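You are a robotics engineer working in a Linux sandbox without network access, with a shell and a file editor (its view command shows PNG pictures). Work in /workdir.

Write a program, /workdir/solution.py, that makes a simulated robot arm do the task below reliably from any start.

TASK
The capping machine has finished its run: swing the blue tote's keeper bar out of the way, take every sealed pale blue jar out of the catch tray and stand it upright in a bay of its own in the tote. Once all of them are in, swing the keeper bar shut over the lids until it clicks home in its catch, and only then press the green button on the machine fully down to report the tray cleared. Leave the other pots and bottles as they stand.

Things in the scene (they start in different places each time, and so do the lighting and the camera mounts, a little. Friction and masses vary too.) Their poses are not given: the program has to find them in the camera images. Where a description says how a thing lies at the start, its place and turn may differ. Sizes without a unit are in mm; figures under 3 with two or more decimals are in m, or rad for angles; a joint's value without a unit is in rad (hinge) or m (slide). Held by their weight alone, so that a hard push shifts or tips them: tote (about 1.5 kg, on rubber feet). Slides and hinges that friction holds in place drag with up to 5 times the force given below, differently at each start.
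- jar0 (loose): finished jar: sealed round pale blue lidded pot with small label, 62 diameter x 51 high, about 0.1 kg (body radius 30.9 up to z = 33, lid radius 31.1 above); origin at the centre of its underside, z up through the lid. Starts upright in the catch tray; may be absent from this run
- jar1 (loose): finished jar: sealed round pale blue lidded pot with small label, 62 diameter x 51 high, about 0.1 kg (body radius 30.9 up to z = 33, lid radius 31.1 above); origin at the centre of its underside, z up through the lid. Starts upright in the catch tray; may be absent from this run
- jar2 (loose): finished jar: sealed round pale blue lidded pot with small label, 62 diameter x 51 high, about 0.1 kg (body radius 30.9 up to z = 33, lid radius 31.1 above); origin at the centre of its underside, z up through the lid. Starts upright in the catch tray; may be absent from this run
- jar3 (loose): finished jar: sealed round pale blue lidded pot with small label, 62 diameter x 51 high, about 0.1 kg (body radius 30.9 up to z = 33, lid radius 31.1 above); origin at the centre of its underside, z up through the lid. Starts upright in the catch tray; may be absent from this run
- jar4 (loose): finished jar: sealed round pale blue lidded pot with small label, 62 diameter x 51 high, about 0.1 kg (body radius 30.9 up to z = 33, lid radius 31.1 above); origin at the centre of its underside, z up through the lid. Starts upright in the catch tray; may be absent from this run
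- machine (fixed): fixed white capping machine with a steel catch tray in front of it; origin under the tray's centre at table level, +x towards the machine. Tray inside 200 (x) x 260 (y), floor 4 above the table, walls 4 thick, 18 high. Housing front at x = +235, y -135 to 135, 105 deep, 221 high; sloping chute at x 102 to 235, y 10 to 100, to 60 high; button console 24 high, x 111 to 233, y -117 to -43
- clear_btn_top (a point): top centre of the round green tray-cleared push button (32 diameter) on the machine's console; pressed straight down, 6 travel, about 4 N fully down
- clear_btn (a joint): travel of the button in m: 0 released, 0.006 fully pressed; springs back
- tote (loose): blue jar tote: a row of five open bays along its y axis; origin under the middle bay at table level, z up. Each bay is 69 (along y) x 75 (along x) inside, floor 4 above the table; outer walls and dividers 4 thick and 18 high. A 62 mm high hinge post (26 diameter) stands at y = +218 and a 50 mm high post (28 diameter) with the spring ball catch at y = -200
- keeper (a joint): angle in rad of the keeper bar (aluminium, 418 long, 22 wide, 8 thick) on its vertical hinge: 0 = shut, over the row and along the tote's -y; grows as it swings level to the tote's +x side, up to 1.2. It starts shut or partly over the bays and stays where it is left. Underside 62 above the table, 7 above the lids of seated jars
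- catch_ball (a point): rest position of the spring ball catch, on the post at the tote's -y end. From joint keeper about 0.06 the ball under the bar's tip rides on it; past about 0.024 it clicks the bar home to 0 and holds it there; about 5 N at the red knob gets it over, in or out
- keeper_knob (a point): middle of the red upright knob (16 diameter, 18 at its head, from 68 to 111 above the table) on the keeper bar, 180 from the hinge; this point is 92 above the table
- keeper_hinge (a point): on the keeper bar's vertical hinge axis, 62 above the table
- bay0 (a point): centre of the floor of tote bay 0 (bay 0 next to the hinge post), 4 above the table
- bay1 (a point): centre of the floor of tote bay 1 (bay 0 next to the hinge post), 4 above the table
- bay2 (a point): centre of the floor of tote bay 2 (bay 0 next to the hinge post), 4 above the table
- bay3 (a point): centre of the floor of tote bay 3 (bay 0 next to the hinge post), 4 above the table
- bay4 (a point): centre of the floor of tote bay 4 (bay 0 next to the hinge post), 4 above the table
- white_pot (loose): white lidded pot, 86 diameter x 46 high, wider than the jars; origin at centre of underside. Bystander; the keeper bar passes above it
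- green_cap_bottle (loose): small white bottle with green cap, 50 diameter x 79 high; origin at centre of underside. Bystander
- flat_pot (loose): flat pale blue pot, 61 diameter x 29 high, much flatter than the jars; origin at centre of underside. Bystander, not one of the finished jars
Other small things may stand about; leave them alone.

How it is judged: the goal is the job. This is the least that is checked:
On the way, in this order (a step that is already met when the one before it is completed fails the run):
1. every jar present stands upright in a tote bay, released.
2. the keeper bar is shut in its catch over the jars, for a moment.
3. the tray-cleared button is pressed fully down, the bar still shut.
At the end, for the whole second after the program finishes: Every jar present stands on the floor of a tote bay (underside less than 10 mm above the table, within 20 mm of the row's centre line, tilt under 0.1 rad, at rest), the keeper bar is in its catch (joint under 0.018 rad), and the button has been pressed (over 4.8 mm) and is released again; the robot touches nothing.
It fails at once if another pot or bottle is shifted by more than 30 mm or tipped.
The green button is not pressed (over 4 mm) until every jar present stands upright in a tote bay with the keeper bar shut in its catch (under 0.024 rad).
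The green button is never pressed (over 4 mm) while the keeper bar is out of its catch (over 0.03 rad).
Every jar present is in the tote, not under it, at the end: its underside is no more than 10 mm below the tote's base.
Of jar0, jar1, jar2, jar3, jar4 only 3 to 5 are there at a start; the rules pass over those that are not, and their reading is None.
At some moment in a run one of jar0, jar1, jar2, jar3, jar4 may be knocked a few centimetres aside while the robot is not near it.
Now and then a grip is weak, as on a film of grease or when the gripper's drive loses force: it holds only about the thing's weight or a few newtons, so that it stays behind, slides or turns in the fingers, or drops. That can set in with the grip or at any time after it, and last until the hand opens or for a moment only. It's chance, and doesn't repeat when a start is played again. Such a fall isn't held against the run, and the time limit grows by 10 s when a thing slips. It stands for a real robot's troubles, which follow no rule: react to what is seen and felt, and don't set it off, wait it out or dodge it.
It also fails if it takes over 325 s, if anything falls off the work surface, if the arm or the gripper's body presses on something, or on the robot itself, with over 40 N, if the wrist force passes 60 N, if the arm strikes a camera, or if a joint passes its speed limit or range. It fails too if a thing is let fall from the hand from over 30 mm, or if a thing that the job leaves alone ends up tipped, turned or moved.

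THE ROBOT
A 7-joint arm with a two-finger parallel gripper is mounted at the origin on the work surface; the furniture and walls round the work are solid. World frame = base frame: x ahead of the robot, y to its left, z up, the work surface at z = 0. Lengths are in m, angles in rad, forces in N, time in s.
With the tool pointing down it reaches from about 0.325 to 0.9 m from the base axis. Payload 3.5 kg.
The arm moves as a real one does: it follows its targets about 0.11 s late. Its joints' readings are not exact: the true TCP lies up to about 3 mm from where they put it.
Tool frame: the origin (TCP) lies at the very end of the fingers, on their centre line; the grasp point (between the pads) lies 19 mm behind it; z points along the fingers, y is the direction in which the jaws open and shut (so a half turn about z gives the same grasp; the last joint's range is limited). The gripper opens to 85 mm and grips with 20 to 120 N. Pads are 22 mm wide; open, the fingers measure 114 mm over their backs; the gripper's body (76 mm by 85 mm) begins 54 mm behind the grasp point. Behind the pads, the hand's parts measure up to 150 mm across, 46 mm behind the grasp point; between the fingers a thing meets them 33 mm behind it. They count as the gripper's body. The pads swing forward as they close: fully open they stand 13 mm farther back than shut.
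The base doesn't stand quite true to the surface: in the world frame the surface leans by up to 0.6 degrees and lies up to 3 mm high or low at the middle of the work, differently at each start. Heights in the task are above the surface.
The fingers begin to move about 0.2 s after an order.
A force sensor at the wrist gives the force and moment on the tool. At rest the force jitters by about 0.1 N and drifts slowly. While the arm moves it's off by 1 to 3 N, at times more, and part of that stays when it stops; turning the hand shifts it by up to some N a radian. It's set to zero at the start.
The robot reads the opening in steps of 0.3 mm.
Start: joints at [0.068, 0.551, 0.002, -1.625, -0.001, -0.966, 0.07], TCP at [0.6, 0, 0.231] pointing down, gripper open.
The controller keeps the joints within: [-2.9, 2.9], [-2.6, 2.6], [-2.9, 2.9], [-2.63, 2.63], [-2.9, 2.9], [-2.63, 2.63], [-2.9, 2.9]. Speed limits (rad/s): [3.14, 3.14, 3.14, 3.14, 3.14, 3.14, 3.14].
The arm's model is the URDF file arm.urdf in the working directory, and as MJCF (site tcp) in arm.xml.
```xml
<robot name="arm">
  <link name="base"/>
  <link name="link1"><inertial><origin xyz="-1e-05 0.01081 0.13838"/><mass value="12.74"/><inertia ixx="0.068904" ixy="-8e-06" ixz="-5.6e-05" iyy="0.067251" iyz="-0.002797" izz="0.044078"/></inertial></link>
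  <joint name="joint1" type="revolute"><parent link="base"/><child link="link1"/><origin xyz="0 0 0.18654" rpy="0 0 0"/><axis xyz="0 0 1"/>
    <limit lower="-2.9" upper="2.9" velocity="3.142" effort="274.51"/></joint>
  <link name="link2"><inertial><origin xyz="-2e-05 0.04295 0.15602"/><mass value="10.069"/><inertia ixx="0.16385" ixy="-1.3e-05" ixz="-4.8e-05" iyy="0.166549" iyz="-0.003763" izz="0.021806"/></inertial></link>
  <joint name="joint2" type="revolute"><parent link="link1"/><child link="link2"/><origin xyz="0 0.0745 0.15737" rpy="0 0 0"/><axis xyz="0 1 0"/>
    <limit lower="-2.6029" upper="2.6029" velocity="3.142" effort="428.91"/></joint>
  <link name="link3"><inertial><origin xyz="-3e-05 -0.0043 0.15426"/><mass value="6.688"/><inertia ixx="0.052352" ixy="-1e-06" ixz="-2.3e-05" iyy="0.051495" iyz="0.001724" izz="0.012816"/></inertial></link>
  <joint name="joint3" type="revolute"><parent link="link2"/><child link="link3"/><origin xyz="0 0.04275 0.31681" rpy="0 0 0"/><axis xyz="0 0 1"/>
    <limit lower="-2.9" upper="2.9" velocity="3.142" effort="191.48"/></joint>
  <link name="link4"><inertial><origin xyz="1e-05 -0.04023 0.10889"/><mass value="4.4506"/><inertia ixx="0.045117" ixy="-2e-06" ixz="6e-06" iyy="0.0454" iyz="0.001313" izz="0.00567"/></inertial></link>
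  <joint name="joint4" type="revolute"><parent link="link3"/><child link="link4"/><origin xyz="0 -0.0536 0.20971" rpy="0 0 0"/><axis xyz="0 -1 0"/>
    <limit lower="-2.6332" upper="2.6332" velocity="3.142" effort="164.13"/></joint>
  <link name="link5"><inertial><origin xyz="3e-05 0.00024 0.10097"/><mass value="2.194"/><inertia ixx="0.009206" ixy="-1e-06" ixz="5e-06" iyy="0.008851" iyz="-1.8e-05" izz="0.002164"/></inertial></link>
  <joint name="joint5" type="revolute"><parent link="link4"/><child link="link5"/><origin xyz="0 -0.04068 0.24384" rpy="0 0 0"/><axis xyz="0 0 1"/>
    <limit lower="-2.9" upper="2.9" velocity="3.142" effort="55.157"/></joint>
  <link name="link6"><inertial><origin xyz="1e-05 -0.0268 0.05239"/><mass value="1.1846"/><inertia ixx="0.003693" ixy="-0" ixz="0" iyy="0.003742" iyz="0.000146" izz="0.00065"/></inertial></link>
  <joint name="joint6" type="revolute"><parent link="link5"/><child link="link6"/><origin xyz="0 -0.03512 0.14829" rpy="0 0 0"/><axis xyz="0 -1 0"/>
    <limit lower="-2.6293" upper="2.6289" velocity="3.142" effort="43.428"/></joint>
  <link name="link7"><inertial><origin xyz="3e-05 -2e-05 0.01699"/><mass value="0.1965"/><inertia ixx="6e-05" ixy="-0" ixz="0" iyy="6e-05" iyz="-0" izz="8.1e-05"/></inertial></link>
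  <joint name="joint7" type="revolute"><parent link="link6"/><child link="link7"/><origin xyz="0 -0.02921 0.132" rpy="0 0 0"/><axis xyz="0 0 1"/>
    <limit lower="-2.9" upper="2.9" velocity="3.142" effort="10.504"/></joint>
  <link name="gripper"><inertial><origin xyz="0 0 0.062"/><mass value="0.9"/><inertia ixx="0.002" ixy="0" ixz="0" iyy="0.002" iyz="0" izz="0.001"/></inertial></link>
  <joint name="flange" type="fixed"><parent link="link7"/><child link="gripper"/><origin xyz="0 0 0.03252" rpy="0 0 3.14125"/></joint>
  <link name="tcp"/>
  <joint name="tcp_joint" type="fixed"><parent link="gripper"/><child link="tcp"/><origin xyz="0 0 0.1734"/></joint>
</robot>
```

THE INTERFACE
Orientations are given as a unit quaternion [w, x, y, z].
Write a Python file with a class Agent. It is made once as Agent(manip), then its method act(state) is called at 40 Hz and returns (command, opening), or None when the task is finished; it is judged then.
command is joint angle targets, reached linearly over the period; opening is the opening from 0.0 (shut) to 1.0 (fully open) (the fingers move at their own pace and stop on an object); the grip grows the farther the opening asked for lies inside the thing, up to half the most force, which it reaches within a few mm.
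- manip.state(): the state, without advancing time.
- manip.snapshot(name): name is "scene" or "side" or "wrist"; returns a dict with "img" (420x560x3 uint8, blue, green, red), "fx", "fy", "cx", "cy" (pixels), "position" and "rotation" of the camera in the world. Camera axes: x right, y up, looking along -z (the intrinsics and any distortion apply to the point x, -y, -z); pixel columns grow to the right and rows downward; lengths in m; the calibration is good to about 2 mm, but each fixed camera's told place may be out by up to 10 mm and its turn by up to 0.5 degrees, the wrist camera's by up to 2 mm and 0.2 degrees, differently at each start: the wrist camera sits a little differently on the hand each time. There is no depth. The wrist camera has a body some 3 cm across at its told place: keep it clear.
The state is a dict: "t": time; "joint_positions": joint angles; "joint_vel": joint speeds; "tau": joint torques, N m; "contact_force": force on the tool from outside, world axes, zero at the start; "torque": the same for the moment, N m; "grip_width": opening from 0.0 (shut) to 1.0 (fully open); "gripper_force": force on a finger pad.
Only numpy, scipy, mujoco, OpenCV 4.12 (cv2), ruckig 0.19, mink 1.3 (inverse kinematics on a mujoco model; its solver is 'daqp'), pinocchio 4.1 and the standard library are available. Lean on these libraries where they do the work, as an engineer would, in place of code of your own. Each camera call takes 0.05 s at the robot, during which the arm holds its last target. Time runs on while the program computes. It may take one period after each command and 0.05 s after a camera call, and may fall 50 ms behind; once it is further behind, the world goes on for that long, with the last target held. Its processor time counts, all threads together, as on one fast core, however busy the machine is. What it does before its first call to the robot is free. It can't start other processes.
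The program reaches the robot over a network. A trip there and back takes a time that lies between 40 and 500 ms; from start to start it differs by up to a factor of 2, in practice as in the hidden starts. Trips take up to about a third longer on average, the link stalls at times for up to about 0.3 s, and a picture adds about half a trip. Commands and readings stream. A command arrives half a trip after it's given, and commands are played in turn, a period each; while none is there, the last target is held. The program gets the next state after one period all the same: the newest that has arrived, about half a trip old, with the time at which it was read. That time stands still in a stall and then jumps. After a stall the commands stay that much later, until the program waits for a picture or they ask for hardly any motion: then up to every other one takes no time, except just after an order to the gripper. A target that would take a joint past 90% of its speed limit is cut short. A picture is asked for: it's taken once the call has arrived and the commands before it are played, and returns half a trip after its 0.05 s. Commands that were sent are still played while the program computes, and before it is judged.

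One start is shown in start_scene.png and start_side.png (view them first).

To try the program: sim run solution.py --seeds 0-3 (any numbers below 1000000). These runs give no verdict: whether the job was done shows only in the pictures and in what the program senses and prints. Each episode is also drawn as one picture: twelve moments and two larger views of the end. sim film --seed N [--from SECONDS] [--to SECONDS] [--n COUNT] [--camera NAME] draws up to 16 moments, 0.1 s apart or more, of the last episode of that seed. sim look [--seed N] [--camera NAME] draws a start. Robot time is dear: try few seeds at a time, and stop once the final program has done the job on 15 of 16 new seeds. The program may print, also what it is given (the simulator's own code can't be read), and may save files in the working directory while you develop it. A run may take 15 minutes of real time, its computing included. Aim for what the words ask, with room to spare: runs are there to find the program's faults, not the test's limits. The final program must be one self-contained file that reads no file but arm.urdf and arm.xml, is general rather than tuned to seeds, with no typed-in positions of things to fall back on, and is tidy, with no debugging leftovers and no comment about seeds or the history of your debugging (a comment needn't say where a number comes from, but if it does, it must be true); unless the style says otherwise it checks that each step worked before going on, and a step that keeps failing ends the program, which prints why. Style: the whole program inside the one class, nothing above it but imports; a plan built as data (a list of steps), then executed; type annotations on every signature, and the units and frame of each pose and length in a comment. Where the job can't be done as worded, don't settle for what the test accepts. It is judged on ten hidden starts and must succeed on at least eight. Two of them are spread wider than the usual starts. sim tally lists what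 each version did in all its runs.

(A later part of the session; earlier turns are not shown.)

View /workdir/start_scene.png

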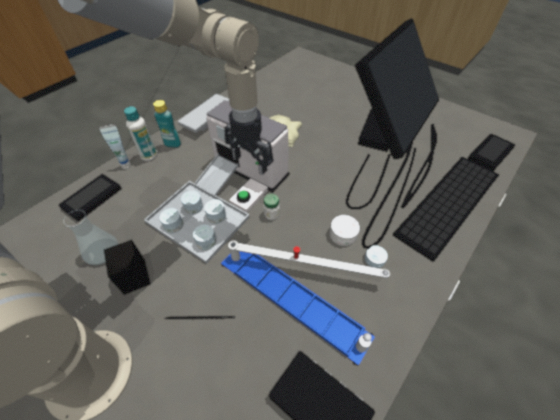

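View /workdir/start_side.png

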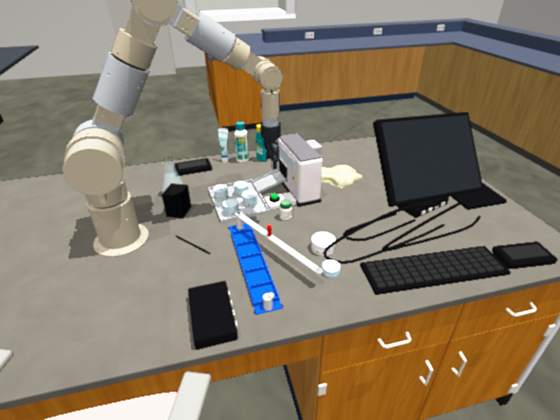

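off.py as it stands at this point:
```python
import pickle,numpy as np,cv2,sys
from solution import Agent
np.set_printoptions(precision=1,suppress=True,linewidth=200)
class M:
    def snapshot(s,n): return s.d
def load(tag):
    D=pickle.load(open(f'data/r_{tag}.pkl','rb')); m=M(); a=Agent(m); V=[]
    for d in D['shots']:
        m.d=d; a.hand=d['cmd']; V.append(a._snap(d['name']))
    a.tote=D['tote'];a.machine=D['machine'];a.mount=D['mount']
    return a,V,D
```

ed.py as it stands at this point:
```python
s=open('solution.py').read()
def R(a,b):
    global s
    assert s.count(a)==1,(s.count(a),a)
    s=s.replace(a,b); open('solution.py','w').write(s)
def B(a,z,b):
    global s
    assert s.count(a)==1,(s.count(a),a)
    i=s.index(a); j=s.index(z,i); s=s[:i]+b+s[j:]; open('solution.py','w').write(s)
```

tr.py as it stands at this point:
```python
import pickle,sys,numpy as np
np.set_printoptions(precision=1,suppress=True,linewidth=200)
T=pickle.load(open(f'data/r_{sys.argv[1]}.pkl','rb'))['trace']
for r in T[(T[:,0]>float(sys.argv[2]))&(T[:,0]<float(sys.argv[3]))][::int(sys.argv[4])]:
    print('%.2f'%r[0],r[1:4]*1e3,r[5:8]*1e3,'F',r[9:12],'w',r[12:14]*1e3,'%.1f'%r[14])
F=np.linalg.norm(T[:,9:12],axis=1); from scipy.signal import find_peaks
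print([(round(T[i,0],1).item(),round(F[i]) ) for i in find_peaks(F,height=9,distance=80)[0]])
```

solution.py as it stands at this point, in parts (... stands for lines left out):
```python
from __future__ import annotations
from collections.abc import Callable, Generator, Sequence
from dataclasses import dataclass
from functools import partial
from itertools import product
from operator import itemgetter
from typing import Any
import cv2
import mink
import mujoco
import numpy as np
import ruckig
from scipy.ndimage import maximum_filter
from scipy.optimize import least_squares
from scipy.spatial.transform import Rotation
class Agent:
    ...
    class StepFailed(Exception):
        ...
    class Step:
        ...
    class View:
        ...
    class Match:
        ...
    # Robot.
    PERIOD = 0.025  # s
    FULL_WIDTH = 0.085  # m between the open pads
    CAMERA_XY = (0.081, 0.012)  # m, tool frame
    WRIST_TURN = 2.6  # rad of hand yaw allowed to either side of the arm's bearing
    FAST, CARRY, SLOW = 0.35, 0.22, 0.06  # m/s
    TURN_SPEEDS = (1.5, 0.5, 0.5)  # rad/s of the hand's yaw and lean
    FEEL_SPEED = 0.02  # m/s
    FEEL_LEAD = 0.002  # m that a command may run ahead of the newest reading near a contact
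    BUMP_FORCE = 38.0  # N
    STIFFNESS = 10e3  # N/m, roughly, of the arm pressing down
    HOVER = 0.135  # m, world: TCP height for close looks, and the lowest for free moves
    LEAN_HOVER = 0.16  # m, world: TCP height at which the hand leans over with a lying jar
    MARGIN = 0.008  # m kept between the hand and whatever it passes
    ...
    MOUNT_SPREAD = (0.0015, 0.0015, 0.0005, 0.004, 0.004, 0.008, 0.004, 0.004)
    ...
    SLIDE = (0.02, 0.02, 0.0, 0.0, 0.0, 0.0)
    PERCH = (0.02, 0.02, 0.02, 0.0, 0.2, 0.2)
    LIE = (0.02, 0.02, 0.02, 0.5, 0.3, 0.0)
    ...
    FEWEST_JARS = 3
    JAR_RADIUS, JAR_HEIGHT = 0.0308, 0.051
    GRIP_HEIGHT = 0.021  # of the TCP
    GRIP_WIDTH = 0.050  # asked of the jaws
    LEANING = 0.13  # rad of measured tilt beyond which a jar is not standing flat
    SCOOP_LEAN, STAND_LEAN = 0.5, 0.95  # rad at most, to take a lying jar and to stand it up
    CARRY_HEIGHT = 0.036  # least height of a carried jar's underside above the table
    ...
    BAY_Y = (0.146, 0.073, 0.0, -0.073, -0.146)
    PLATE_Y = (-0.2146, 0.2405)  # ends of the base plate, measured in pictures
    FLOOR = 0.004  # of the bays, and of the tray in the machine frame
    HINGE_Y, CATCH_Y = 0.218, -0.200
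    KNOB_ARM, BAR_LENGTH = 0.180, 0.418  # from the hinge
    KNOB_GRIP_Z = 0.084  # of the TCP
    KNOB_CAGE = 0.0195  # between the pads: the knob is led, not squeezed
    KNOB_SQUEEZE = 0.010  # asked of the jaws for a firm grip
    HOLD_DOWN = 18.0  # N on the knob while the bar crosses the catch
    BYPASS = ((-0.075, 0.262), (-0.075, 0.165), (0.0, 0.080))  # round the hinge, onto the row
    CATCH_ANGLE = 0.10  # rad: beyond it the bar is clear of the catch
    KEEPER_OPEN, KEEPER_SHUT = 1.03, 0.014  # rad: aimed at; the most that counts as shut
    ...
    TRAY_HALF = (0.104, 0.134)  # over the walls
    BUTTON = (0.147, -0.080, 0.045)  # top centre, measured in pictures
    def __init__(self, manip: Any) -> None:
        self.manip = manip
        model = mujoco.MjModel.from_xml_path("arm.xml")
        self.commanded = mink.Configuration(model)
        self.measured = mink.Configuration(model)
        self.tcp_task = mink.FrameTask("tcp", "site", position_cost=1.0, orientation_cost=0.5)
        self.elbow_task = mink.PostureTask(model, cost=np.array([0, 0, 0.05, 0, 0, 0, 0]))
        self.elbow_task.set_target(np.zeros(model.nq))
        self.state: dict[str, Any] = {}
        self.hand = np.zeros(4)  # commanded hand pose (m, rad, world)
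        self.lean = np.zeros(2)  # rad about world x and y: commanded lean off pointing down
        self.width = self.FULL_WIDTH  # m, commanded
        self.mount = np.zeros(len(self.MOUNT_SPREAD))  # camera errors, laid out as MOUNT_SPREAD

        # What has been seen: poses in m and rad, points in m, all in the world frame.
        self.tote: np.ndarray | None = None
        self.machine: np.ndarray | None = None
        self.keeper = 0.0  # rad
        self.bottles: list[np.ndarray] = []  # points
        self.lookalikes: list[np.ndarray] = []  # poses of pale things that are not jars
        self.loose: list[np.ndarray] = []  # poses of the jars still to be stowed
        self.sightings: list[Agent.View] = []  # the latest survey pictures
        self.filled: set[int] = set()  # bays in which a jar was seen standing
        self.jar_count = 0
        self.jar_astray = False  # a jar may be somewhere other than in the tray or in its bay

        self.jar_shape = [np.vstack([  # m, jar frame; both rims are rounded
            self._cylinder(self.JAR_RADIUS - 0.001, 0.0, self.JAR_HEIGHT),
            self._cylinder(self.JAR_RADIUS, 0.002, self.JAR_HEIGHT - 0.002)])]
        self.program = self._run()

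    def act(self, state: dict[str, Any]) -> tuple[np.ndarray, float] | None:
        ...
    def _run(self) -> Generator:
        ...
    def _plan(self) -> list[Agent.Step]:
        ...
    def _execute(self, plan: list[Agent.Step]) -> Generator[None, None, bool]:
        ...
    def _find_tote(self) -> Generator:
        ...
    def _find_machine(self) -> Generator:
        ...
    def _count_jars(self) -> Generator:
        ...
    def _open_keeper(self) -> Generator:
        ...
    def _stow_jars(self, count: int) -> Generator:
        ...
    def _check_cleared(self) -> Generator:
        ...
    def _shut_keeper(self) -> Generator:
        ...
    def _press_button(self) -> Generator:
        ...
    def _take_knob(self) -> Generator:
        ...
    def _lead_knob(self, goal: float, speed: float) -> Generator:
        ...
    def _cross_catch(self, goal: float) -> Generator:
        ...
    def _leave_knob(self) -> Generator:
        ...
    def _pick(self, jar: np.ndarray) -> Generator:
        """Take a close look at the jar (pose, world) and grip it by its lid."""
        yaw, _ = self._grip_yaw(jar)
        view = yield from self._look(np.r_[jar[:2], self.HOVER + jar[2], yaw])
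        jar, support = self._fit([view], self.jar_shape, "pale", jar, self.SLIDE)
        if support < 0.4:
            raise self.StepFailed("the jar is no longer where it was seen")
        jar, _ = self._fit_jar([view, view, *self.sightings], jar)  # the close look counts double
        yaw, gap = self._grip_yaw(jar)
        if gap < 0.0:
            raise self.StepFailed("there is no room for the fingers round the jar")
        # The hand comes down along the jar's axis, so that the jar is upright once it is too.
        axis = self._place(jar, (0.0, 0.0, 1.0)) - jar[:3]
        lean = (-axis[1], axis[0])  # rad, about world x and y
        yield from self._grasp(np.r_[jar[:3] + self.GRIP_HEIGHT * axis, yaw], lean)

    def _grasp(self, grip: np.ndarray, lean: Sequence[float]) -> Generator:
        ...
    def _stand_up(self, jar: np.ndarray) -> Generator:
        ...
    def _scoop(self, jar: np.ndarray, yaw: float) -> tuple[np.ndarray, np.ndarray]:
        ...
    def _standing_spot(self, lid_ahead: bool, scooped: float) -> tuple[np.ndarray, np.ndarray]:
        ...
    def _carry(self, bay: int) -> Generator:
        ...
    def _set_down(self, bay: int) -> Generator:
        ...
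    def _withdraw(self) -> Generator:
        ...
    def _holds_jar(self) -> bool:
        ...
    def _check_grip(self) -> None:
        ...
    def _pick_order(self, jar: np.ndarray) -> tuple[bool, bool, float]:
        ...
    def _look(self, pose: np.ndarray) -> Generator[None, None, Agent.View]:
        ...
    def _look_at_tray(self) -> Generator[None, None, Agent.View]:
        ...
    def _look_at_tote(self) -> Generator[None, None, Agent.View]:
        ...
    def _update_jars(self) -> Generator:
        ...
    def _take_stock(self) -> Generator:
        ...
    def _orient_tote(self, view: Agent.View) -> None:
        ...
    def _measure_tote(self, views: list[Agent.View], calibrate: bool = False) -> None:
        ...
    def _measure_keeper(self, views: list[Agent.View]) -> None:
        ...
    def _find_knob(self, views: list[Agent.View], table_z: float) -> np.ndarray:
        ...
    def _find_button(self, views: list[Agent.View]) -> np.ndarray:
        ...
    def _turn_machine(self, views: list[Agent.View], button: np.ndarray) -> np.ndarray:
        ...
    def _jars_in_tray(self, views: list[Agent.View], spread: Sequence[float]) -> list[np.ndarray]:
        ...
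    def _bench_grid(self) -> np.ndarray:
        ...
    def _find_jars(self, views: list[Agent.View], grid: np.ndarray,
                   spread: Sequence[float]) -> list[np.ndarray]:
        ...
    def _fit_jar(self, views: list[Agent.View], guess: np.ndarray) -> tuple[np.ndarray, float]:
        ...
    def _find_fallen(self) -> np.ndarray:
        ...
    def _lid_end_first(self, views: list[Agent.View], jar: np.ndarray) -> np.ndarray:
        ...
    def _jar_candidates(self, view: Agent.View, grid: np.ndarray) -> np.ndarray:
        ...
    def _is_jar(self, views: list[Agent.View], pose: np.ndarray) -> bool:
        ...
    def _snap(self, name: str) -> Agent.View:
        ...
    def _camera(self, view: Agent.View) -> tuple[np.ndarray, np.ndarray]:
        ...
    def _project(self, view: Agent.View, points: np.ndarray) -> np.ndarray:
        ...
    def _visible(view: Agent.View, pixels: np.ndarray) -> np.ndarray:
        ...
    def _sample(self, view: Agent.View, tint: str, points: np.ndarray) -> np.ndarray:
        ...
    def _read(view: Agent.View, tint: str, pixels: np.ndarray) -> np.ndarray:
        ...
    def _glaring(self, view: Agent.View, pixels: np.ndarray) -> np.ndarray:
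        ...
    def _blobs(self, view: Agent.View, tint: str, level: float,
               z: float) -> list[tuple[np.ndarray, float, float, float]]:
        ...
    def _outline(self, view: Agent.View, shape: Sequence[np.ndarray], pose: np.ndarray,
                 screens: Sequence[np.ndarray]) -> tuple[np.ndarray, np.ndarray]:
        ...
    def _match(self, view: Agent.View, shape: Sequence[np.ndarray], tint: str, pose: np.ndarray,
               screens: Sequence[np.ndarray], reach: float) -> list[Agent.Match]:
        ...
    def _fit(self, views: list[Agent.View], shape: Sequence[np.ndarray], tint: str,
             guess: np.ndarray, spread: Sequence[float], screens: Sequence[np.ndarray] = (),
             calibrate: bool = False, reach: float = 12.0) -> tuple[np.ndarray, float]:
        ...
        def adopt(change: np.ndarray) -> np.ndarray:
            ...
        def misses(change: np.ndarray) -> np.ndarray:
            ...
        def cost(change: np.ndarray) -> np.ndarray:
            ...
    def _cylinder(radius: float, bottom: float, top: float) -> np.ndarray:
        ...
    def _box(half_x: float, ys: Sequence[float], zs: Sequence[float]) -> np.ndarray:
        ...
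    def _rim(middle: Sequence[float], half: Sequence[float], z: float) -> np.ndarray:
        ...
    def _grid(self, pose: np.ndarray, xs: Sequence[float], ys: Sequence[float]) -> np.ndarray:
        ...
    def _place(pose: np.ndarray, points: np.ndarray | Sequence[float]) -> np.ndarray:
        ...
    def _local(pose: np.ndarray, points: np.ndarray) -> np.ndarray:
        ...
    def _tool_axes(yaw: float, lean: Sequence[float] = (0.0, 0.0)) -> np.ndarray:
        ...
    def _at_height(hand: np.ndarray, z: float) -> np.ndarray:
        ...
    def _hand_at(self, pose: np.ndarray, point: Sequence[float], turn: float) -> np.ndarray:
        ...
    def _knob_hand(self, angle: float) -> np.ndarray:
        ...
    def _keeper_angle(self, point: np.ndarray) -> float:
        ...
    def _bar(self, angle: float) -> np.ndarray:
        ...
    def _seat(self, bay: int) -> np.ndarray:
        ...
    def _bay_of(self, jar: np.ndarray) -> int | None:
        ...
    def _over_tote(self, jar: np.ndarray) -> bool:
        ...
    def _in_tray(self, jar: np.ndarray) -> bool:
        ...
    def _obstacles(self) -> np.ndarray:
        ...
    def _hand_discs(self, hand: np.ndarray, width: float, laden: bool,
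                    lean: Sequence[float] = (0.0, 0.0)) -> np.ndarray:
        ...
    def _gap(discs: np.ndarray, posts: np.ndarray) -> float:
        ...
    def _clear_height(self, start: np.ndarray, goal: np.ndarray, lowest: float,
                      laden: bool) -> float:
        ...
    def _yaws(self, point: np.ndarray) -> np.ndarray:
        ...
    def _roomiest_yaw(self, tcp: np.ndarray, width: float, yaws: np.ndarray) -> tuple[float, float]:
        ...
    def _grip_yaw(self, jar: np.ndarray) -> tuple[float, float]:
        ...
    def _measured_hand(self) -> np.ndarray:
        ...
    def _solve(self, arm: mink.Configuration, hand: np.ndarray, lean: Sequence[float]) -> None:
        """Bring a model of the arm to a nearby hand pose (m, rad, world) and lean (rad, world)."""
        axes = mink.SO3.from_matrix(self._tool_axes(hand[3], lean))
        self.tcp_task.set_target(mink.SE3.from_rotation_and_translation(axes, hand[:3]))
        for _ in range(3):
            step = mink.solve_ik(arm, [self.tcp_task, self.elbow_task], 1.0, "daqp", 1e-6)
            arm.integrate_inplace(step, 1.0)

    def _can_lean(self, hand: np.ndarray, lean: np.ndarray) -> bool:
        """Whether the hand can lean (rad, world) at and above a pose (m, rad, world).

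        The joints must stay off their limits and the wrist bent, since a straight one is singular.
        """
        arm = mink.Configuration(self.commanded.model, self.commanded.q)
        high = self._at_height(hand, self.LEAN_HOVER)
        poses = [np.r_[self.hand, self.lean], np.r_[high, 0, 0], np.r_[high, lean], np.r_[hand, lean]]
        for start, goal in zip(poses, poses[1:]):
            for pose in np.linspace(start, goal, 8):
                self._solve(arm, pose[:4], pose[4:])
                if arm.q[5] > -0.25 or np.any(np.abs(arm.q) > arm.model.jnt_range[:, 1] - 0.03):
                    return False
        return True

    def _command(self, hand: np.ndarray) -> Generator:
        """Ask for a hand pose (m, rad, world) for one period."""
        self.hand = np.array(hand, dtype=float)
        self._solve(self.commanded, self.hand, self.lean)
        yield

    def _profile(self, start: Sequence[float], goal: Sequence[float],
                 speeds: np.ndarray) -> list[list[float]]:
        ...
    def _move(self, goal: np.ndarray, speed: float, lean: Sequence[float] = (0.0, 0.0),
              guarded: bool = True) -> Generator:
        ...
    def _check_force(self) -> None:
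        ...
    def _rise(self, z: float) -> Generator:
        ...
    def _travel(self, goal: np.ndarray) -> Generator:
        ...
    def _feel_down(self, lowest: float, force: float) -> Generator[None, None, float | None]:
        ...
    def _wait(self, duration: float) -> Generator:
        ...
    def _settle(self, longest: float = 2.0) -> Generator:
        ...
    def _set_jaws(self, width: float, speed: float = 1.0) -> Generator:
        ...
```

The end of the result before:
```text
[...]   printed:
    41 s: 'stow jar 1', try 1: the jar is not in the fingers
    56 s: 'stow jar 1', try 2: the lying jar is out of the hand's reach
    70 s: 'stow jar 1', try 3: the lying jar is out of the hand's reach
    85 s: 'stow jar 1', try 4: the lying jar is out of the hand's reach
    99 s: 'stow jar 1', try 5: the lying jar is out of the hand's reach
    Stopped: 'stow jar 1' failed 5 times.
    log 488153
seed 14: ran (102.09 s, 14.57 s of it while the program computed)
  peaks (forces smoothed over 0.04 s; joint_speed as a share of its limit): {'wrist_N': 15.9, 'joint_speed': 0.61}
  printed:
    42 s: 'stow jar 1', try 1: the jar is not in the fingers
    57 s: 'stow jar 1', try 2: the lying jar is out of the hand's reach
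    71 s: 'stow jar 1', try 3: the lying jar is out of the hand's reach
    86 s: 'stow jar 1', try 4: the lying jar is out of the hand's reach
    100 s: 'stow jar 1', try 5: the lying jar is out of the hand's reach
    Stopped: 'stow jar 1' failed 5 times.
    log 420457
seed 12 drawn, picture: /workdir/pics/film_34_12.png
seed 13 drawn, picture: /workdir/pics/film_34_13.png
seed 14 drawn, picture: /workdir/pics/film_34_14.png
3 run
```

```bash
cd /workdir; for t in 514215 488153 420457; do grep -m1 _stand_up data/r_$t.log; done; cat > t7.py <<'E'
from off import *
np.set_printoptions(precision=2)
a,V,D=load('514215')
for r in (.25,.28,.3,.32,.35):
  for z in (.16,.1,.02):
    a.commanded.update(np.array([0.068, 0.551, 0.002, -1.625, -0.001, -0.966, 0.07]))
    for p in np.linspace([.6,0,.23,0],[r,0,z,0],20): a._solve(a.commanded,p,(0,0))
    print(r,z,a.commanded.q)
cv2.imwrite('m.png',np.vstack([np.hstack([pickle.load(open(f'data/r_{t}.pkl','rb'))['shots'][k]['img'] for t in '514215 488153 420457'.split()]) for k in (-4,-1)]))
E
python3 t7.py
```

View /workdir/m.png

```text
  60.6 _stand_up #21 1 [ 357.4 -104.4   32.1  -34.4 1550.     0. ] d [0.5 0.3 0. ] sup 0.90 cpu 0.03
  56.0 _stand_up #21 1 [ 338.6 -110.4   35.4 3087.3 1600.     0. ] d [-0.  -0.4  0. ] sup 0.81 cpu 0.03
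  57.0 _stand_up #21 1 [ 273.6    9.5   29.4  334.3 1544.3    0. ] d [ 0.2 -0.6  0. ] sup 0.93 cpu 0.05
0.25 0.16 [ 0.17  0.19  0.   -2.57 -0.   -0.39  0.17]
0.25 0.1 [ 0.17  0.41 -0.   -2.63  0.01 -0.1   0.15]
0.25 0.02 [ 0.07  0.69  0.11 -2.63  0.38  0.19 -0.22]
0.28 0.16 [ 0.15  0.23  0.   -2.5  -0.   -0.41  0.15]
0.28 0.1 [ 0.15  0.42 -0.   -2.56  0.   -0.16  0.15]
0.28 0.02 [ 0.15  0.71  0.   -2.6   0.    0.17  0.15]
0.3 0.16 [ 0.14  0.25  0.   -2.45 -0.   -0.43  0.14]
0.3 0.1 [ 0.14  0.43 -0.   -2.51  0.   -0.2   0.14]
0.3 0.02 [ 0.14  0.7   0.   -2.55  0.    0.1   0.14]
0.32 0.16 [ 0.13  0.28  0.   -2.41 -0.   -0.46  0.13]
0.32 0.1 [ 0.13  0.44 -0.   -2.46  0.   -0.23  0.13]
0.32 0.02 [ 0.13  0.69  0.   -2.5   0.    0.05  0.13]
0.35 0.16 [ 0.12  0.32  0.   -2.34 -0.   -0.49  0.12]
0.35 0.1 [ 0.12  0.47 -0.   -2.39  0.   -0.29  0.12]
0.35 0.02 [ 0.12  0.69 -0.   -2.42  0.   -0.03  0.12]
```

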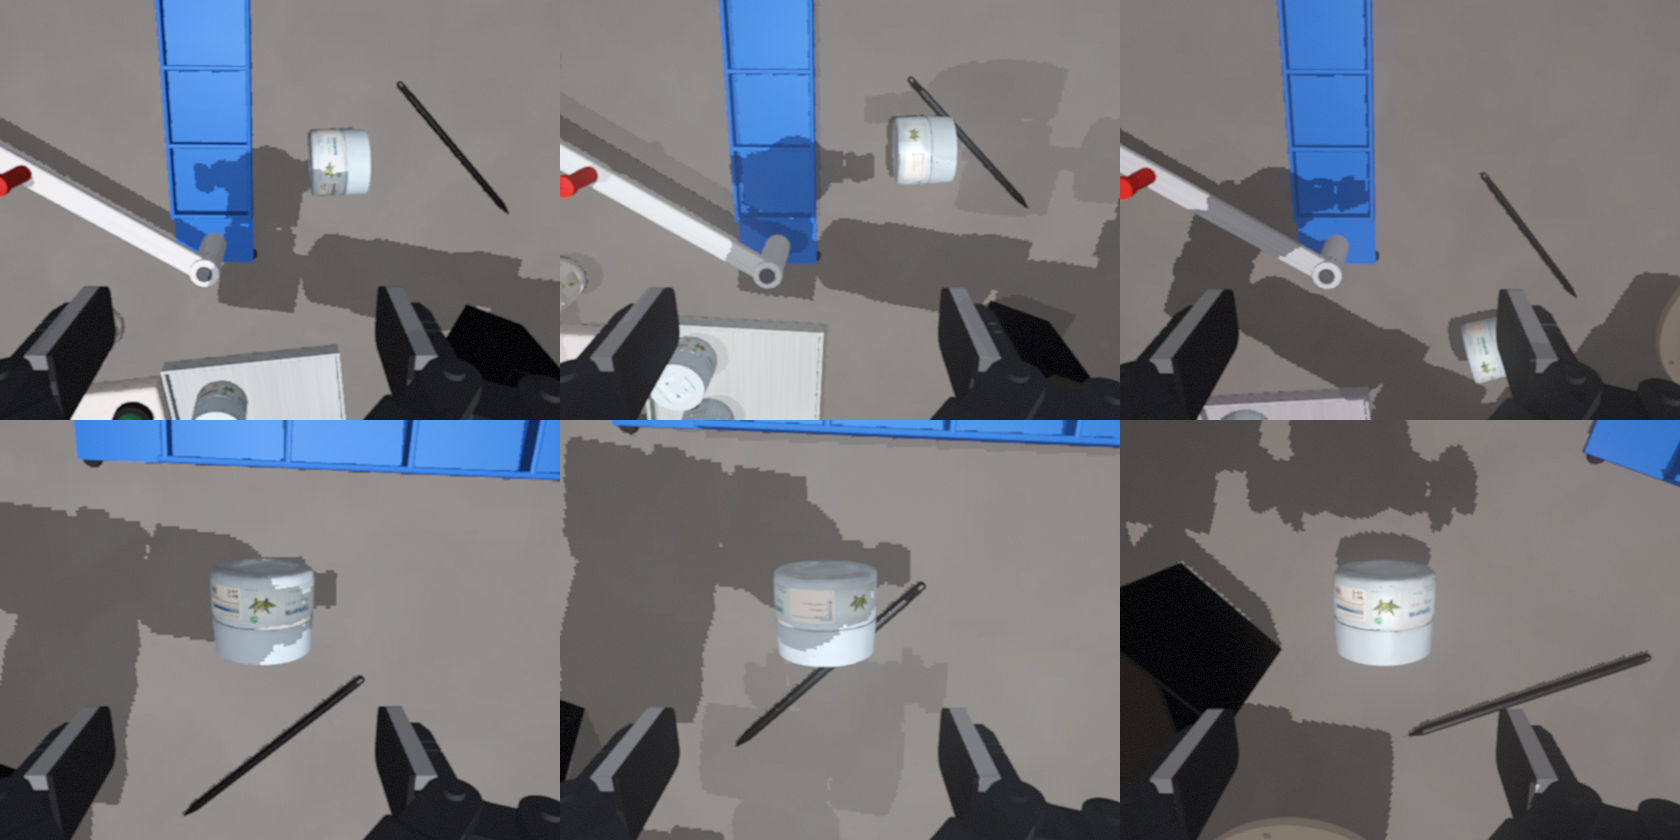

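```bash
cd /workdir; python3 - <<'E'
from ed import *
R("""        self.elbow_task = mink.PostureTask(model, cost=np.array([0, 0, 0.05, 0, 0, 0, 0]))
        self.elbow_task.set_target""","""        self.twist_task = mink.PostureTask(model, cost=np.array([0, 0, 0.01, 0, 0.003, 0, 0]))
        self.twist_task.set_target""")
R("self.elbow_task]","self.twist_task]")
B("        The joints must stay off","    def _command(",'''        On the way the joints must stay off their limits and move smoothly.
        """
        arm = mink.Configuration(self.commanded.model, self.commanded.q)
        high = self._at_height(hand, self.LEAN_HOVER)
        poses = [np.r_[self.hand, self.lean], np.r_[high, 0, 0], np.r_[high, lean], np.r_[hand, lean]]
        strides = 0.1 * np.r_[[self.CARRY] * 3, self.TURN_SPEEDS]  # m and rad per 0.1 s
        for start, goal in zip(poses, poses[1:]):
            for pose in np.linspace(start, goal, 2 + int(np.max(np.abs(goal - start) / strides))):
                before = arm.q
                self._solve(arm, pose[:4], pose[4:])
                if (np.abs(arm.q - before).max() > 0.1 * self.JOINT_SPEED
                        or np.any(np.abs(arm.q) > arm.model.jnt_range[:, 1] - 0.02)):
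                    return False
        return True

''')
R("""    FEEL_SPEED = ""","""    JOINT_SPEED = 2.2  # rad/s allowed in leaning moves
    FEEL_SPEED = """)
R("""        yield from self._grasp(np.r_[jar[:3] + self.GRIP_HEIGHT * axis, yaw], lean)
""","""        grip = np.r_[jar[:3] + self.GRIP_HEIGHT * axis, yaw]  # hand pose (m, rad, world)
        if not self._can_reach(grip, lean):
            raise self.StepFailed("the jar is out of the hand's reach")
        yield from self._grasp(grip, lean)
""")
import ed
ed.s=ed.s.replace("_can_lean","_can_reach")
R("def _can_reach(self, hand: np.ndarray, lean: np.ndarray)","def _can_reach(self, hand: np.ndarray, lean: Sequence[float])")
R('"""Whether the hand can lean (rad, world) at and above a pose (m, rad, world).','"""Whether the hand can come down to a pose (m, rad, world) with a lean (rad, world).')
R("""        yaw, gap = self._grip_yaw(jar)
""","""        if np.hypot(*jar[4:]) < self.LEANING:
            jar[4:] = 0.0
        yaw, gap = self._grip_yaw(jar)
""")
t=open('t6.py').read().replace("_can_lean","_can_reach")
t+='''
worst=0;bad=[]
for x,y,tw in itertools.product((.3,.34,.38,.5,.7),(0,.15,.45),(-2.6,0,2.6)):
    a.commanded.update(np.array([0.068, 0.551, 0.002, -1.625, -0.001, -0.966, 0.07])); a.state['joint_positions']=a.commanded.q; a.hand=a._measured_hand(); a.lean=np.zeros(2); Q=[]; w=np.arctan2(y,x)+tw
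    for k,(g,v) in enumerate((([x,y,.135,w],.35),([x,y,.02,w],.22),([x,y,.06,w],.22),([.35,0,.06,-1.6],.22),([.45,-.5,.06,-1.6],.22),([x,y,.28,-1.6],.35))):
        for _ in a._move(np.array(g),v): Q.append(a.commanded.q)
        if k==0 and not a._can_reach(np.array([x,y,.02,w]),(0,0)): bad.append((x,y,tw))
    worst=np.maximum(worst,abs(np.diff(Q,axis=0)).max(0)*40)
print(worst,bad)
'''
open('t6.py','w').write(t)
E
python3 t6.py
```

```text
514215 4 [3.12, 3.12, 3.12, 6.26]
488153 3 [3.09, 3.09, 3.09, 3.09]
420457 5 [3.46, 3.46, 3.46, 3.46]
1.0 1 | 1.0 1 | 1.0 0 | 1.0 1 | 1.0 1 | 1.0 0 | 0.4 1 | 0.4 1 | 0.4 0 | 0.2 1 | 0.2 1 | 0.2 0 | 0.4 1 | 0.4 1 | 0.4 0 | 0.0 1 | 0.0 1 | 0.0 0 | 1.0 1 | 1.0 1 | 1.0 0 | 1.0 1 | 1.0 1 | 1.0 0 | 1.0 1 | 1.0 1 | 1.0 0 | 1.0 1 | 1.0 1 | 1.0 0 | 1.0 1 | 1.0 1 | 1.0 0 | 0.8 1 | 0.8 1 | 0.8 0 | 1.0 1 | 1.0 1 | 1.0 0 | 1.0 1 | 1.0 1 | 1.0 0 | 1.0 1 | 1.0 1 | 1.0 0 | 1.0 1 | 1.0 1 | 1.0 0 | 1.0 1 | 1.0 1 | 1.0 0 | 1.0 1 | 1.0 1 | 1.0 0 | 1.0 1 | 1.0 1 | 1.0 0 | 1.0 1 | 1.0 1 | 1.0 0 | 0.8 1 | 0.8 1 | 0.8 0 | 0.8 1 | 0.8 1 | 0.8 0 | 1.0 1 | 1.0 1 | 1.0 0 | 1.0 1 | 1.0 1 | 1.0 0 | speed [1.39 1.45 1.55 0.98 3.19 1.28 2.83] range [0.9  1.09 0.28 2.59 1.72 1.53 2.85] 0.00012373582133592165
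[1.11 0.73 0.   1.34 0.   0.97 2.1 ] []
```

```bash
cd /workdir; cat solution.py devtail.py droptail.py > dev2.py; sim run dev2.py --seeds 12-13
```

```text
seed 12: ran (223.49 s, 13.72 s of it while the program computed)
  peaks (forces smoothed over 0.04 s; joint_speed as a share of its limit): {'wrist_N': 22.9, 'joint_speed': 0.65}
  printed:
    46 s: 'stow jar 1', try 1: the jar is not in the fingers
    drop at 85.95 [-75.  240.6  58.7]
    87 s: 'stow jar 2', try 1: the jar is not in the fingers
    drop at 123.275 [-74.9 235.7  88.1]
    125 s: 'stow jar 3', try 1: the jar is not in the fingers
    drop at 160.1583 [-75.  225.7  58.6]
    162 s: 'stow jar 4', try 1: the jar is not in the fingers
    drop at 196.55 [-75.  231.   58.7]
    198 s: 'stow jar 5', try 1: the jar is not in the fingers
    Done: 5 jars stowed, keeper bar shut, button pressed.
    log 514215
seed 13: ran (191.72 s, 9.94 s of it while the program computed)
  peaks (forces smoothed over 0.04 s; joint_speed as a share of its limit): {'wrist_N': 58.06, 'joint_speed': 0.67}
  printed:
    41 s: 'stow jar 1', try 1: the jar is not in the fingers
    74 s: 'stow jar 1', try 2: a jar lay on its side and was put back in the tray
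    drop at 117.7833 [-0.   0.2 59.4]
    log 488153
    124 s: 'stow jar 2', try 1: the jar is not in the fingers
    drop at 164.4333 [-75.  215.3  58.7]
    166 s: 'stow jar 4', try 1: the jar is not in the fingers
    Done: 4 jars stowed, keeper bar shut, button pressed.
    log 488153
seed 12 drawn, picture: /workdir/pics/film_36_12.png
seed 13 drawn, picture: /workdir/pics/film_36_13.png
2 run
```

```bash
cd /workdir; python3 tr.py 488153 117.6 124 5; grep -v -e _find_knob -e _is_jar -e KEEPER -e YAW data/r_488153.log | awk '($1>124&&$1<165)' | cut -c1-130; sim film --seed 13 --from 57 --to 74 --n 12 --camera side
```

```text
117.61 [ 451.9 -188.9   61.1] [ 454.3 -146.7   60.6] F [ 0.3  0.8 -2.2] w [50.  60.1] 65.0
117.73 [ 449.6 -216.4   61.1] [ 454.7 -152.    61.2] F [ 0.2  1.6 -1.5] w [50.  60.1] 65.0
117.86 [ 447.2 -243.9   61.1] [ 453.9 -169.2   61.4] F [-1.6  3.9 -1. ] w [50.  60.1] 65.0
117.98 [ 444.9 -270.8   61.1] [ 451.4 -195.2   61.2] F [-0.1 -0.4 -0.1] w [50.  60.1] 65.0
118.10 [ 443.2 -291.    61.1] [ 448.9 -221.2   61.1] F [ 1.4  0.7 -0.6] w [50.  60.1] 65.0
118.23 [ 442.5 -299.4   61.1] [ 446.2 -250.5   60.9] F [ 2.1  0.2 -0.9] w [50.  63.8] 0.0
118.36 [ 442.4 -300.1   61.1] [ 444.1 -276.8   61. ] F [ 1.7 -0.9  0.8] w [50.  65.8] 0.0
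118.48 [ 442.4 -300.1   60.2] [ 441.8 -294.3   60.7] F [ 0.4 -1.6  0. ] w [50.  62.5] 0.3
118.61 [ 442.4 -300.1   56.9] [ 441.8 -299.9   61.2] F [-0.3 -0.1  5.8] w [50.  54.6] 61.2
118.73 [ 442.4 -300.1   53.2] [ 442.  -299.7   61.3] F [-0.1  0.7  5.1] w [50.  54.6] 61.4
118.87 [ 442.4 -300.1   51.6] [ 442.  -300.4   60.7] F [-2.   0.1 18.2] w [50.  54.6] 64.2
118.98 [ 442.4 -300.1   51.5] [ 442.  -302.9   59.5] F [-4.8 -3.8 39.6] w [50.  54.6] 69.1
119.11 [ 442.4 -300.1   51.5] [ 441.9 -305.9   58.3] F [-8.2 -7.2 55.3] w [50.  54.6] 73.1
119.23 [ 442.4 -300.1   51.5] [ 441.8 -307.1   57.9] F [-8.7 -8.5 56.8] w [50.  54.6] 74.2
119.36 [ 442.4 -300.1   51.5] [ 441.8 -307.1   57.9] F [-8.9 -8.3 56.7] w [50.  54.6] 74.1
119.48 [ 442.4 -300.1   51.5] [ 441.8 -307.1   57.9] F [-9.  -8.2 56.4] w [50.  54.6] 74.1
119.61 [ 442.4 -300.1   51.5] [ 441.8 -307.1   57.9] F [-8.9 -8.3 56.5] w [50.  54.6] 74.1
119.72 [ 442.4 -300.1   51.5] [ 441.8 -307.1   57.9] F [-8.9 -8.1 56.4] w [50.  54.6] 74.1
119.87 [ 442.4 -300.1   51.5] [ 441.8 -307.1   57.9] F [-9.  -8.2 56.5] w [50.  54.6] 74.1
119.98 [ 442.4 -300.1   51.5] [ 441.8 -307.1   57.9] F [-9.  -8.2 56.4] w [50.  54.6] 74.1
120.11 [ 442.4 -300.1   51.5] [ 441.8 -307.1   57.9] F [-9.  -8.2 56.5] w [50.  54.6] 74.1
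120.23 [ 442.4 -300.1   51.5] [ 441.8 -307.1   57.9] F [-9.  -8.3 56.6] w [50.  54.6] 74.1
120.36 [ 442.4 -300.1   51.5] [ 441.8 -307.1   57.9] F [-8.9 -8.3 56.5] w [50.  54.6] 74.1
120.48 [ 442.4 -300.1   51.5] [ 441.8 -307.1   57.9] F [-9.1 -8.2 56.5] w [50.  54.6] 74.1
120.62 [ 442.4 -300.1   51.5] [ 441.8 -307.1   57.9] F [-9.  -8.4 56.5] w [50.  54.6] 74.1
120.73 [ 442.4 -300.1   51.5] [ 441.8 -307.1   57.9] F [-8.9 -8.2 56.5] w [50.  54.6] 74.1
120.86 [ 442.4 -300.1   51.5] [ 441.8 -307.1   57.9] F [-8.9 -8.2 56.5] w [50.  54.6] 74.1
120.98 [ 442.4 -300.1   51.5] [ 441.9 -307.1   57.9] F [-9.  -8.1 56.5] w [50.  54.6] 74.1
121.11 [ 442.4 -300.1   51.5] [ 441.8 -307.1   57.9] F [-9.  -8.3 56.5] w [50.  54.6] 74.1
121.24 [ 442.4 -300.1   51.5] [ 441.8 -307.1   57.9] F [-8.9 -8.2 56.4] w [50.  54.6] 74.1
121.36 [ 442.4 -300.1   51.5] [ 441.8 -307.1   57.9] F [-9.  -8.4 56.5] w [50.  54.6] 74.1
121.49 [ 442.4 -300.1   51.5] [ 441.8 -307.1   57.9] F [-9.  -8.3 56.4] w [50.  54.6] 74.1
121.61 [ 442.4 -300.1   51.5] [ 441.9 -307.1   57.9] F [-9.  -8.2 56.5] w [50.  54.6] 74.1
121.73 [ 442.4 -300.1   51.5] [ 441.8 -307.1   57.9] F [-8.9 -8.3 56.5] w [50.  54.6] 74.1
121.86 [ 442.4 -300.1   51.5] [ 441.8 -307.1   57.9] F [-8.9 -8.3 56.6] w [50.  54.6] 74.1
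121.99 [ 442.4 -300.1   51.5] [ 441.8 -307.1   57.9] F [-8.9 -8.4 56.3] w [50.  54.6] 74.1
122.11 [ 442.4 -300.1   51.5] [ 441.9 -307.1   57.9] F [-8.9 -8.3 56.5] w [50.  54.6] 74.1
122.23 [ 442.4 -300.1   51.5] [ 441.8 -307.1   57.9] F [-8.9 -8.2 56.4] w [50.  54.6] 74.1
122.36 [ 442.4 -300.1   51.5] [ 441.8 -307.1   57.9] F [-8.9 -8.3 56.4] w [50.  54.6] 74.1
122.48 [ 442.4 -300.1   51.5] [ 441.9 -307.1   57.9] F [-8.9 -8.2 56.5] w [50.  54.6] 74.1
122.61 [ 442.4 -300.1   51.5] [ 441.8 -307.1   57.9] F [-8.9 -8.2 56.5] w [50.  54.6] 74.1
122.73 [ 442.4 -300.1   51.5] [ 441.8 -307.1   57.9] F [-8.9 -8.2 56.6] w [50.  54.6] 74.1
122.87 [ 442.4 -300.1   51.5] [ 441.8 -307.1   57.9] F [-9.1 -8.3 56.4] w [50.  54.6] 74.1
122.98 [ 442.4 -300.1   51.5] [ 441.8 -307.1   57.9] F [-9.  -8.2 56.4] w [50.  54.6] 74.1
123.11 [ 442.4 -300.1   51.5] [ 441.8 -307.1   57.9] F [-8.9 -8.2 56.4] w [50.  54.6] 74.1
123.23 [ 442.4 -300.1   51.5] [ 441.8 -307.1   57.9] F [-8.8 -8.3 56.5] w [50.  54.6] 74.1
123.37 [ 442.4 -300.1   51.5] [ 441.8 -307.1   57.9] F [-8.9 -8.2 56.4] w [50.  54.6] 74.1
123.48 [ 442.4 -300.1   51.5] [ 441.8 -307.1   57.9] F [-9.  -8.3 56.7] w [50.  54.6] 74.1
123.61 [ 442.4 -300.1   51.5] [ 441.8 -307.1   57.9] F [-9.  -8.2 56.6] w [50.  54.6] 74.1
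123.73 [ 442.4 -300.1   51.5] [ 441.8 -307.1   57.9] F [-8.8 -8.1 56.6] w [50.  54.6] 74.1
123.86 [ 442.4 -300.1   51.5] [ 441.8 -307.1   57.9] F [-8.9 -8.1 56.6] w [50.  54.6] 74.1
123.98 [ 442.4 -300.1   51.5] [ 441.8 -307.1   57.9] F [-9.  -8.2 56.5] w [50.  54.6] 74.1
[(36.7, 19), (59.2, 28), (69.6, 11), (90.4, 15), (100.1, 19), (111.6, 16), (119.2, 58), (121.4, 58), (123.5, 58), (126.0, 58), (142.5, 14), (152.4, 21), (161.5, 15), (182.3, 32), (188.8, 29)]
 128.5 _measure_tote #31 1 [ 448.6 -227.4    1.7  -85.6    0.2    2.9] d [-0. -0.  0.] sup 0.93 cpu 0.04
 135.1 _fit_jar #35 5 [ 455.2 -224.5    5.7    0.     0.     0. ] d [ 2.3 -0.7  0. ] sup 0.87 cpu 0.08
 135.1 _fit_jar #35 5 [ 454.9 -225.1    8.4    0.     3.9  -10.9] d [ 1.9 -1.3  2.7] sup 0.96 cpu 0.10
 135.1 _fit_jar #35 5 [ 436.  -373.5    5.3    0.     0.     0. ] d [0.  1.4 0. ] sup 0.99 cpu 0.06
 135.1 _fit_jar #35 5 [ 436.  -373.4    6.1    0.     0.6   -0.8] d [0.1 1.5 0.8] sup 1.00 cpu 0.09
 135.1 _fit_jar #35 5 [500.  312.    7.3   0.    0.    0. ] d [ 0.8 -2.2  0. ] sup 0.93 cpu 0.06
 135.1 _fit_jar #35 5 [500.2 312.8   6.5   0.   -6.8   7.2] d [ 1.1 -1.4 -0.8] sup 0.94 cpu 0.08
 135.1 _fit_jar #35 5 [580.9 216.3   7.    0.    0.    0. ] d [1.9 1.3 0. ] sup 0.78 cpu 0.06
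 135.1 _fit_jar #35 5 [580.4 216.    7.3   0.   11.1  -7.1] d [1.5 0.9 0.3] sup 0.80 cpu 0.09
 137.0 _find_jars #36 1 [499.9 311.4   8.1   0.    0.    0. ] d [1.8 0.9 0. ] sup 0.96 cpu 0.03
 137.0 _find_jars #36 1 [580.4 215.8   8.1   0.    0.    0. ] d [ 1.2 -0.2  0. ] sup 0.90 cpu 0.03
 138.7 _pick #37 1 [580.6 217.1   8.1   0.    0.    0. ] d [0.2 1.3 0. ] sup 0.88 cpu 0.03
 138.7 _fit_jar #37 3 [580.6 217.1   8.1   0.    0.    0. ] d [ 0. -0.  0.] sup 0.88 cpu 0.08
 138.7 _fit_jar #37 3 [580.6 217.1   8.3   0.   -1.3   4.6] d [-0.   0.   0.2] sup 0.87 cpu 0.12
 152.1 FEEL above lowest 7.9 F [0.2 0.4 3.3] took 3.5
 153.7 _set_down #38 1 [ 442.8 -299.8    5.5  -85.6    0.2    2.9] d [0.4 0.3 0. ] sup 0.76 cpu 0.04
 156.0 _find_jars #39 1 [499.9 311.4   8.1   0.    0.    0. ] d [1.8 0.8 0. ] sup 0.94 cpu 0.04
 157.6 _pick #40 1 [499.3 313.    8.1   0.    0.    0. ] d [-0.6  1.7  0. ] sup 0.91 cpu 0.04
 157.6 _fit_jar #40 3 [499.4 312.8   8.1   0.    0.    0. ] d [ 0.1 -0.2  0. ] sup 0.87 cpu 0.10
 157.6 _fit_jar #40 3 [499.6 312.8   9.8   0.    0.8  10.5] d [ 0.2 -0.2  1.7] sup 0.82 cpu 0.15
picture: /workdir/pics/part_0_13.png
```

View /workdir/pics/part_0_13.png

```bash
cd /workdir; python3 tr.py 488153 181.7 182.9 3; python3 tr.py 488153 188 189.2 4; grep -v -e _find_knob -e _is_jar -e KEEPER data/r_488153.log | awk '($1>176)' | cut -c1-130
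```

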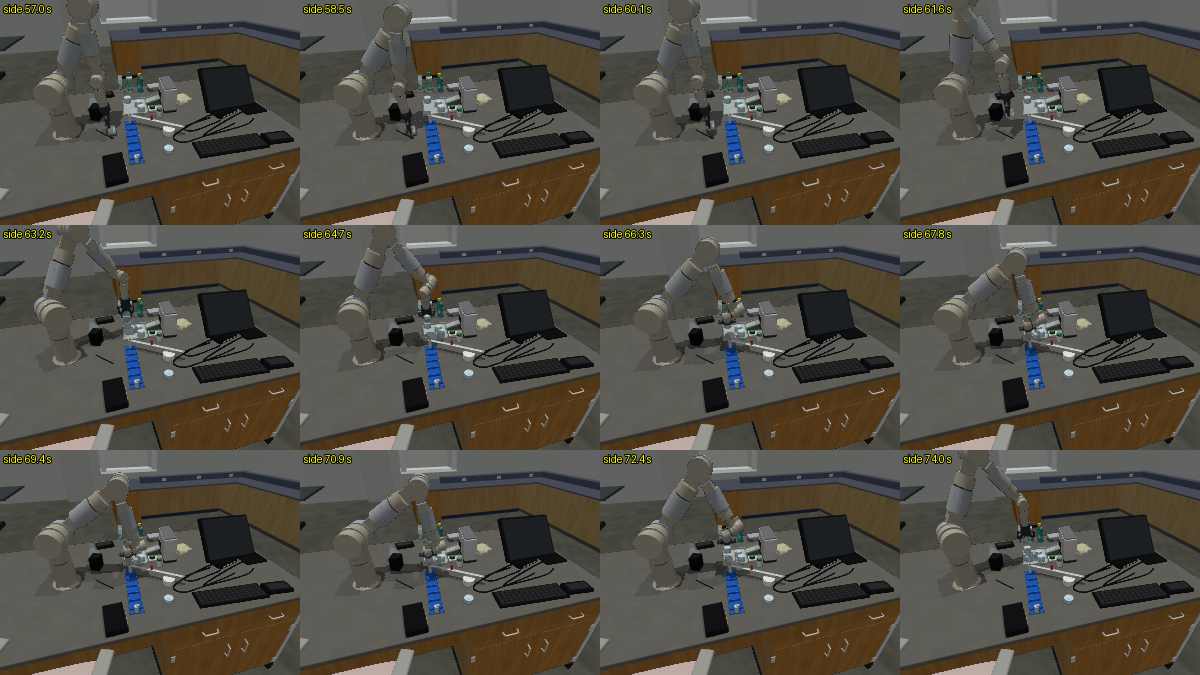

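```text
181.71 [364.2 -48.2  27.2] [364.3 -48.2  27.3] F [ 0.2  0.3 -0.1] w [66.5 76.7] 0.0
181.78 [364.2 -48.2  27.2] [364.3 -48.2  27.3] F [ 0.3  0.4 -0.1] w [64.4 74.3] 0.0
181.86 [364.2 -48.2  27.2] [364.3 -48.2  27.3] F [ 0.2  0.5 -0. ] w [62.4 72.3] 0.0
181.93 [364.2 -48.2  27.2] [364.3 -48.2  27.3] F [ 0.3  0.5 -0.1] w [60.3 70.6] 0.0
182.01 [364.2 -48.2  27.2] [364.3 -48.2  27.3] F [ 0.2  0.6 -0.1] w [58.2 68.2] 0.0
182.08 [364.2 -48.2  27.2] [364.3 -48.2  27.3] F [ 0.3  0.4 -0.2] w [56.2 66.2] 0.0
182.16 [364.2 -48.2  27.2] [364.3 -48.2  27.3] F [ 0.3  0.4 -0.2] w [54.1 64.1] 0.0
182.23 [364.2 -48.2  27.2] [364.3 -48.2  27.3] F [0.3 0.6 1. ] w [52.1 62.1] 0.6
182.31 [364.2 -48.2  27.2] [364.4 -48.3  27.7] F [ 0.   3.4 21.6] w [50.  60.8] 42.6
182.38 [364.2 -48.2  27.2] [364.4 -48.3  27.8] F [-1.1  4.2 26.2] w [50.  60.4] 60.2
182.46 [364.2 -48.2  27.2] [364.4 -48.3  27.8] F [-1.   4.  25.4] w [50.  60.4] 60.0
182.53 [364.2 -48.2  27.2] [364.4 -48.3  27.8] F [-0.6  3.8 24.5] w [50.  60.4] 60.0
182.61 [364.2 -48.2  27.2] [364.4 -48.3  27.8] F [-0.7  4.  24.4] w [50.  60.4] 60.0
182.68 [364.2 -48.2  27.6] [364.4 -48.3  27.8] F [-0.7  3.7 24.4] w [50.  60.4] 60.0
182.76 [364.2 -48.2  30.3] [364.4 -48.3  27.8] F [-0.6  3.9 24.4] w [50.  60.4] 60.0
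182.83 [364.2 -48.2  36.7] [364.4 -48.3  27.8] F [-0.7  3.8 24.4] w [50.  60.4] 60.0
[(36.7, 19), (59.2, 28), (69.6, 11), (90.4, 15), (100.1, 19), (111.6, 16), (119.2, 58), (121.4, 58), (123.5, 58), (126.0, 58), (142.5, 14), (152.4, 21), (161.5, 15), (182.3, 32), (188.8, 29)]
188.01 [ 454.8 -154.7   33.1] [ 454.9 -154.7   35.1] F [ 0.3  0.8 -1.2] w [50.  60.1] 64.9
188.11 [ 454.8 -154.7   32.4] [ 454.9 -154.7   34.4] F [-0.   0.5 -1.4] w [50.  60.1] 64.9
188.21 [ 454.8 -154.7   31.7] [ 454.9 -154.7   33.7] F [ 0.4  0.6 -1.5] w [50.  60.1] 64.9
188.32 [ 454.8 -154.7   30.8] [ 454.9 -154.7   32.8] F [ 0.3  0.5 -1.1] w [50.  60.1] 64.9
188.41 [ 454.8 -154.7   30.1] [ 454.9 -154.7   32.1] F [ 0.5  0.5 -0.9] w [50.  60.1] 64.9
188.51 [ 454.8 -154.7   29.8] [ 454.9 -154.7   31.7] F [0.1 1.7 7. ] w [78.  60.1] 65.7
188.61 [ 454.8 -154.7   29.8] [ 454.9 -154.7   31.6] F [-1.4  3.8 19.6] w [78.  60.1] 66.8
188.71 [ 454.8 -154.7   29.8] [ 454.9 -154.7   31.6] F [-2.4  5.3 28. ] w [78.  60.1] 67.7
188.81 [ 454.8 -154.7   29.8] [ 454.9 -154.7   31.6] F [-2.5  5.3 28.4] w [78.  60.1] 67.8
188.91 [ 454.8 -154.7   29.8] [ 455.2 -154.8   29.9] F [-0.1  0.3 -1.5] w [78.  70.6] 0.0
189.01 [ 454.8 -154.7   30.4] [ 455.2 -154.7   29.8] F [0.6 0.3 0.1] w [78.  78.1] 0.0
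189.11 [ 454.8 -154.7   37.5] [ 455.  -154.9   29.8] F [0.5 0.1 0.1] w [78.  78.1] 0.0
[(36.7, 19), (59.2, 28), (69.6, 11), (90.4, 15), (100.1, 19), (111.6, 16), (119.2, 58), (121.4, 58), (123.5, 58), (126.0, 58), (142.5, 14), (152.4, 21), (161.5, 15), (182.3, 32), (188.8, 29)]
 178.5 _pick #46 1 [364.2 -48.2   6.2   0.    0.    0. ] d [-0.3 -0.2  0. ] sup 1.00 cpu 0.04
 178.5 _fit_jar #46 7 [364.2 -48.2   6.2   0.    0.    0. ] d [0. 0. 0.] sup 0.91 cpu 0.15
 178.5 _fit_jar #46 7 [364.1 -48.    5.8   0.    3.    1.4] d [-0.1  0.2 -0.4] sup 0.92 cpu 0.21
 178.5 YAW -1.69 gap 0.0285
 188.5 FEEL above lowest 9.8 F [-0.3  1.4  4.9] took 3.2
 190.1 _set_down #47 1 [ 455.8 -153.3    5.9  -85.5    0.2    2.9] d [1.  1.5 0. ] sup 0.93 cpu 0.05
```

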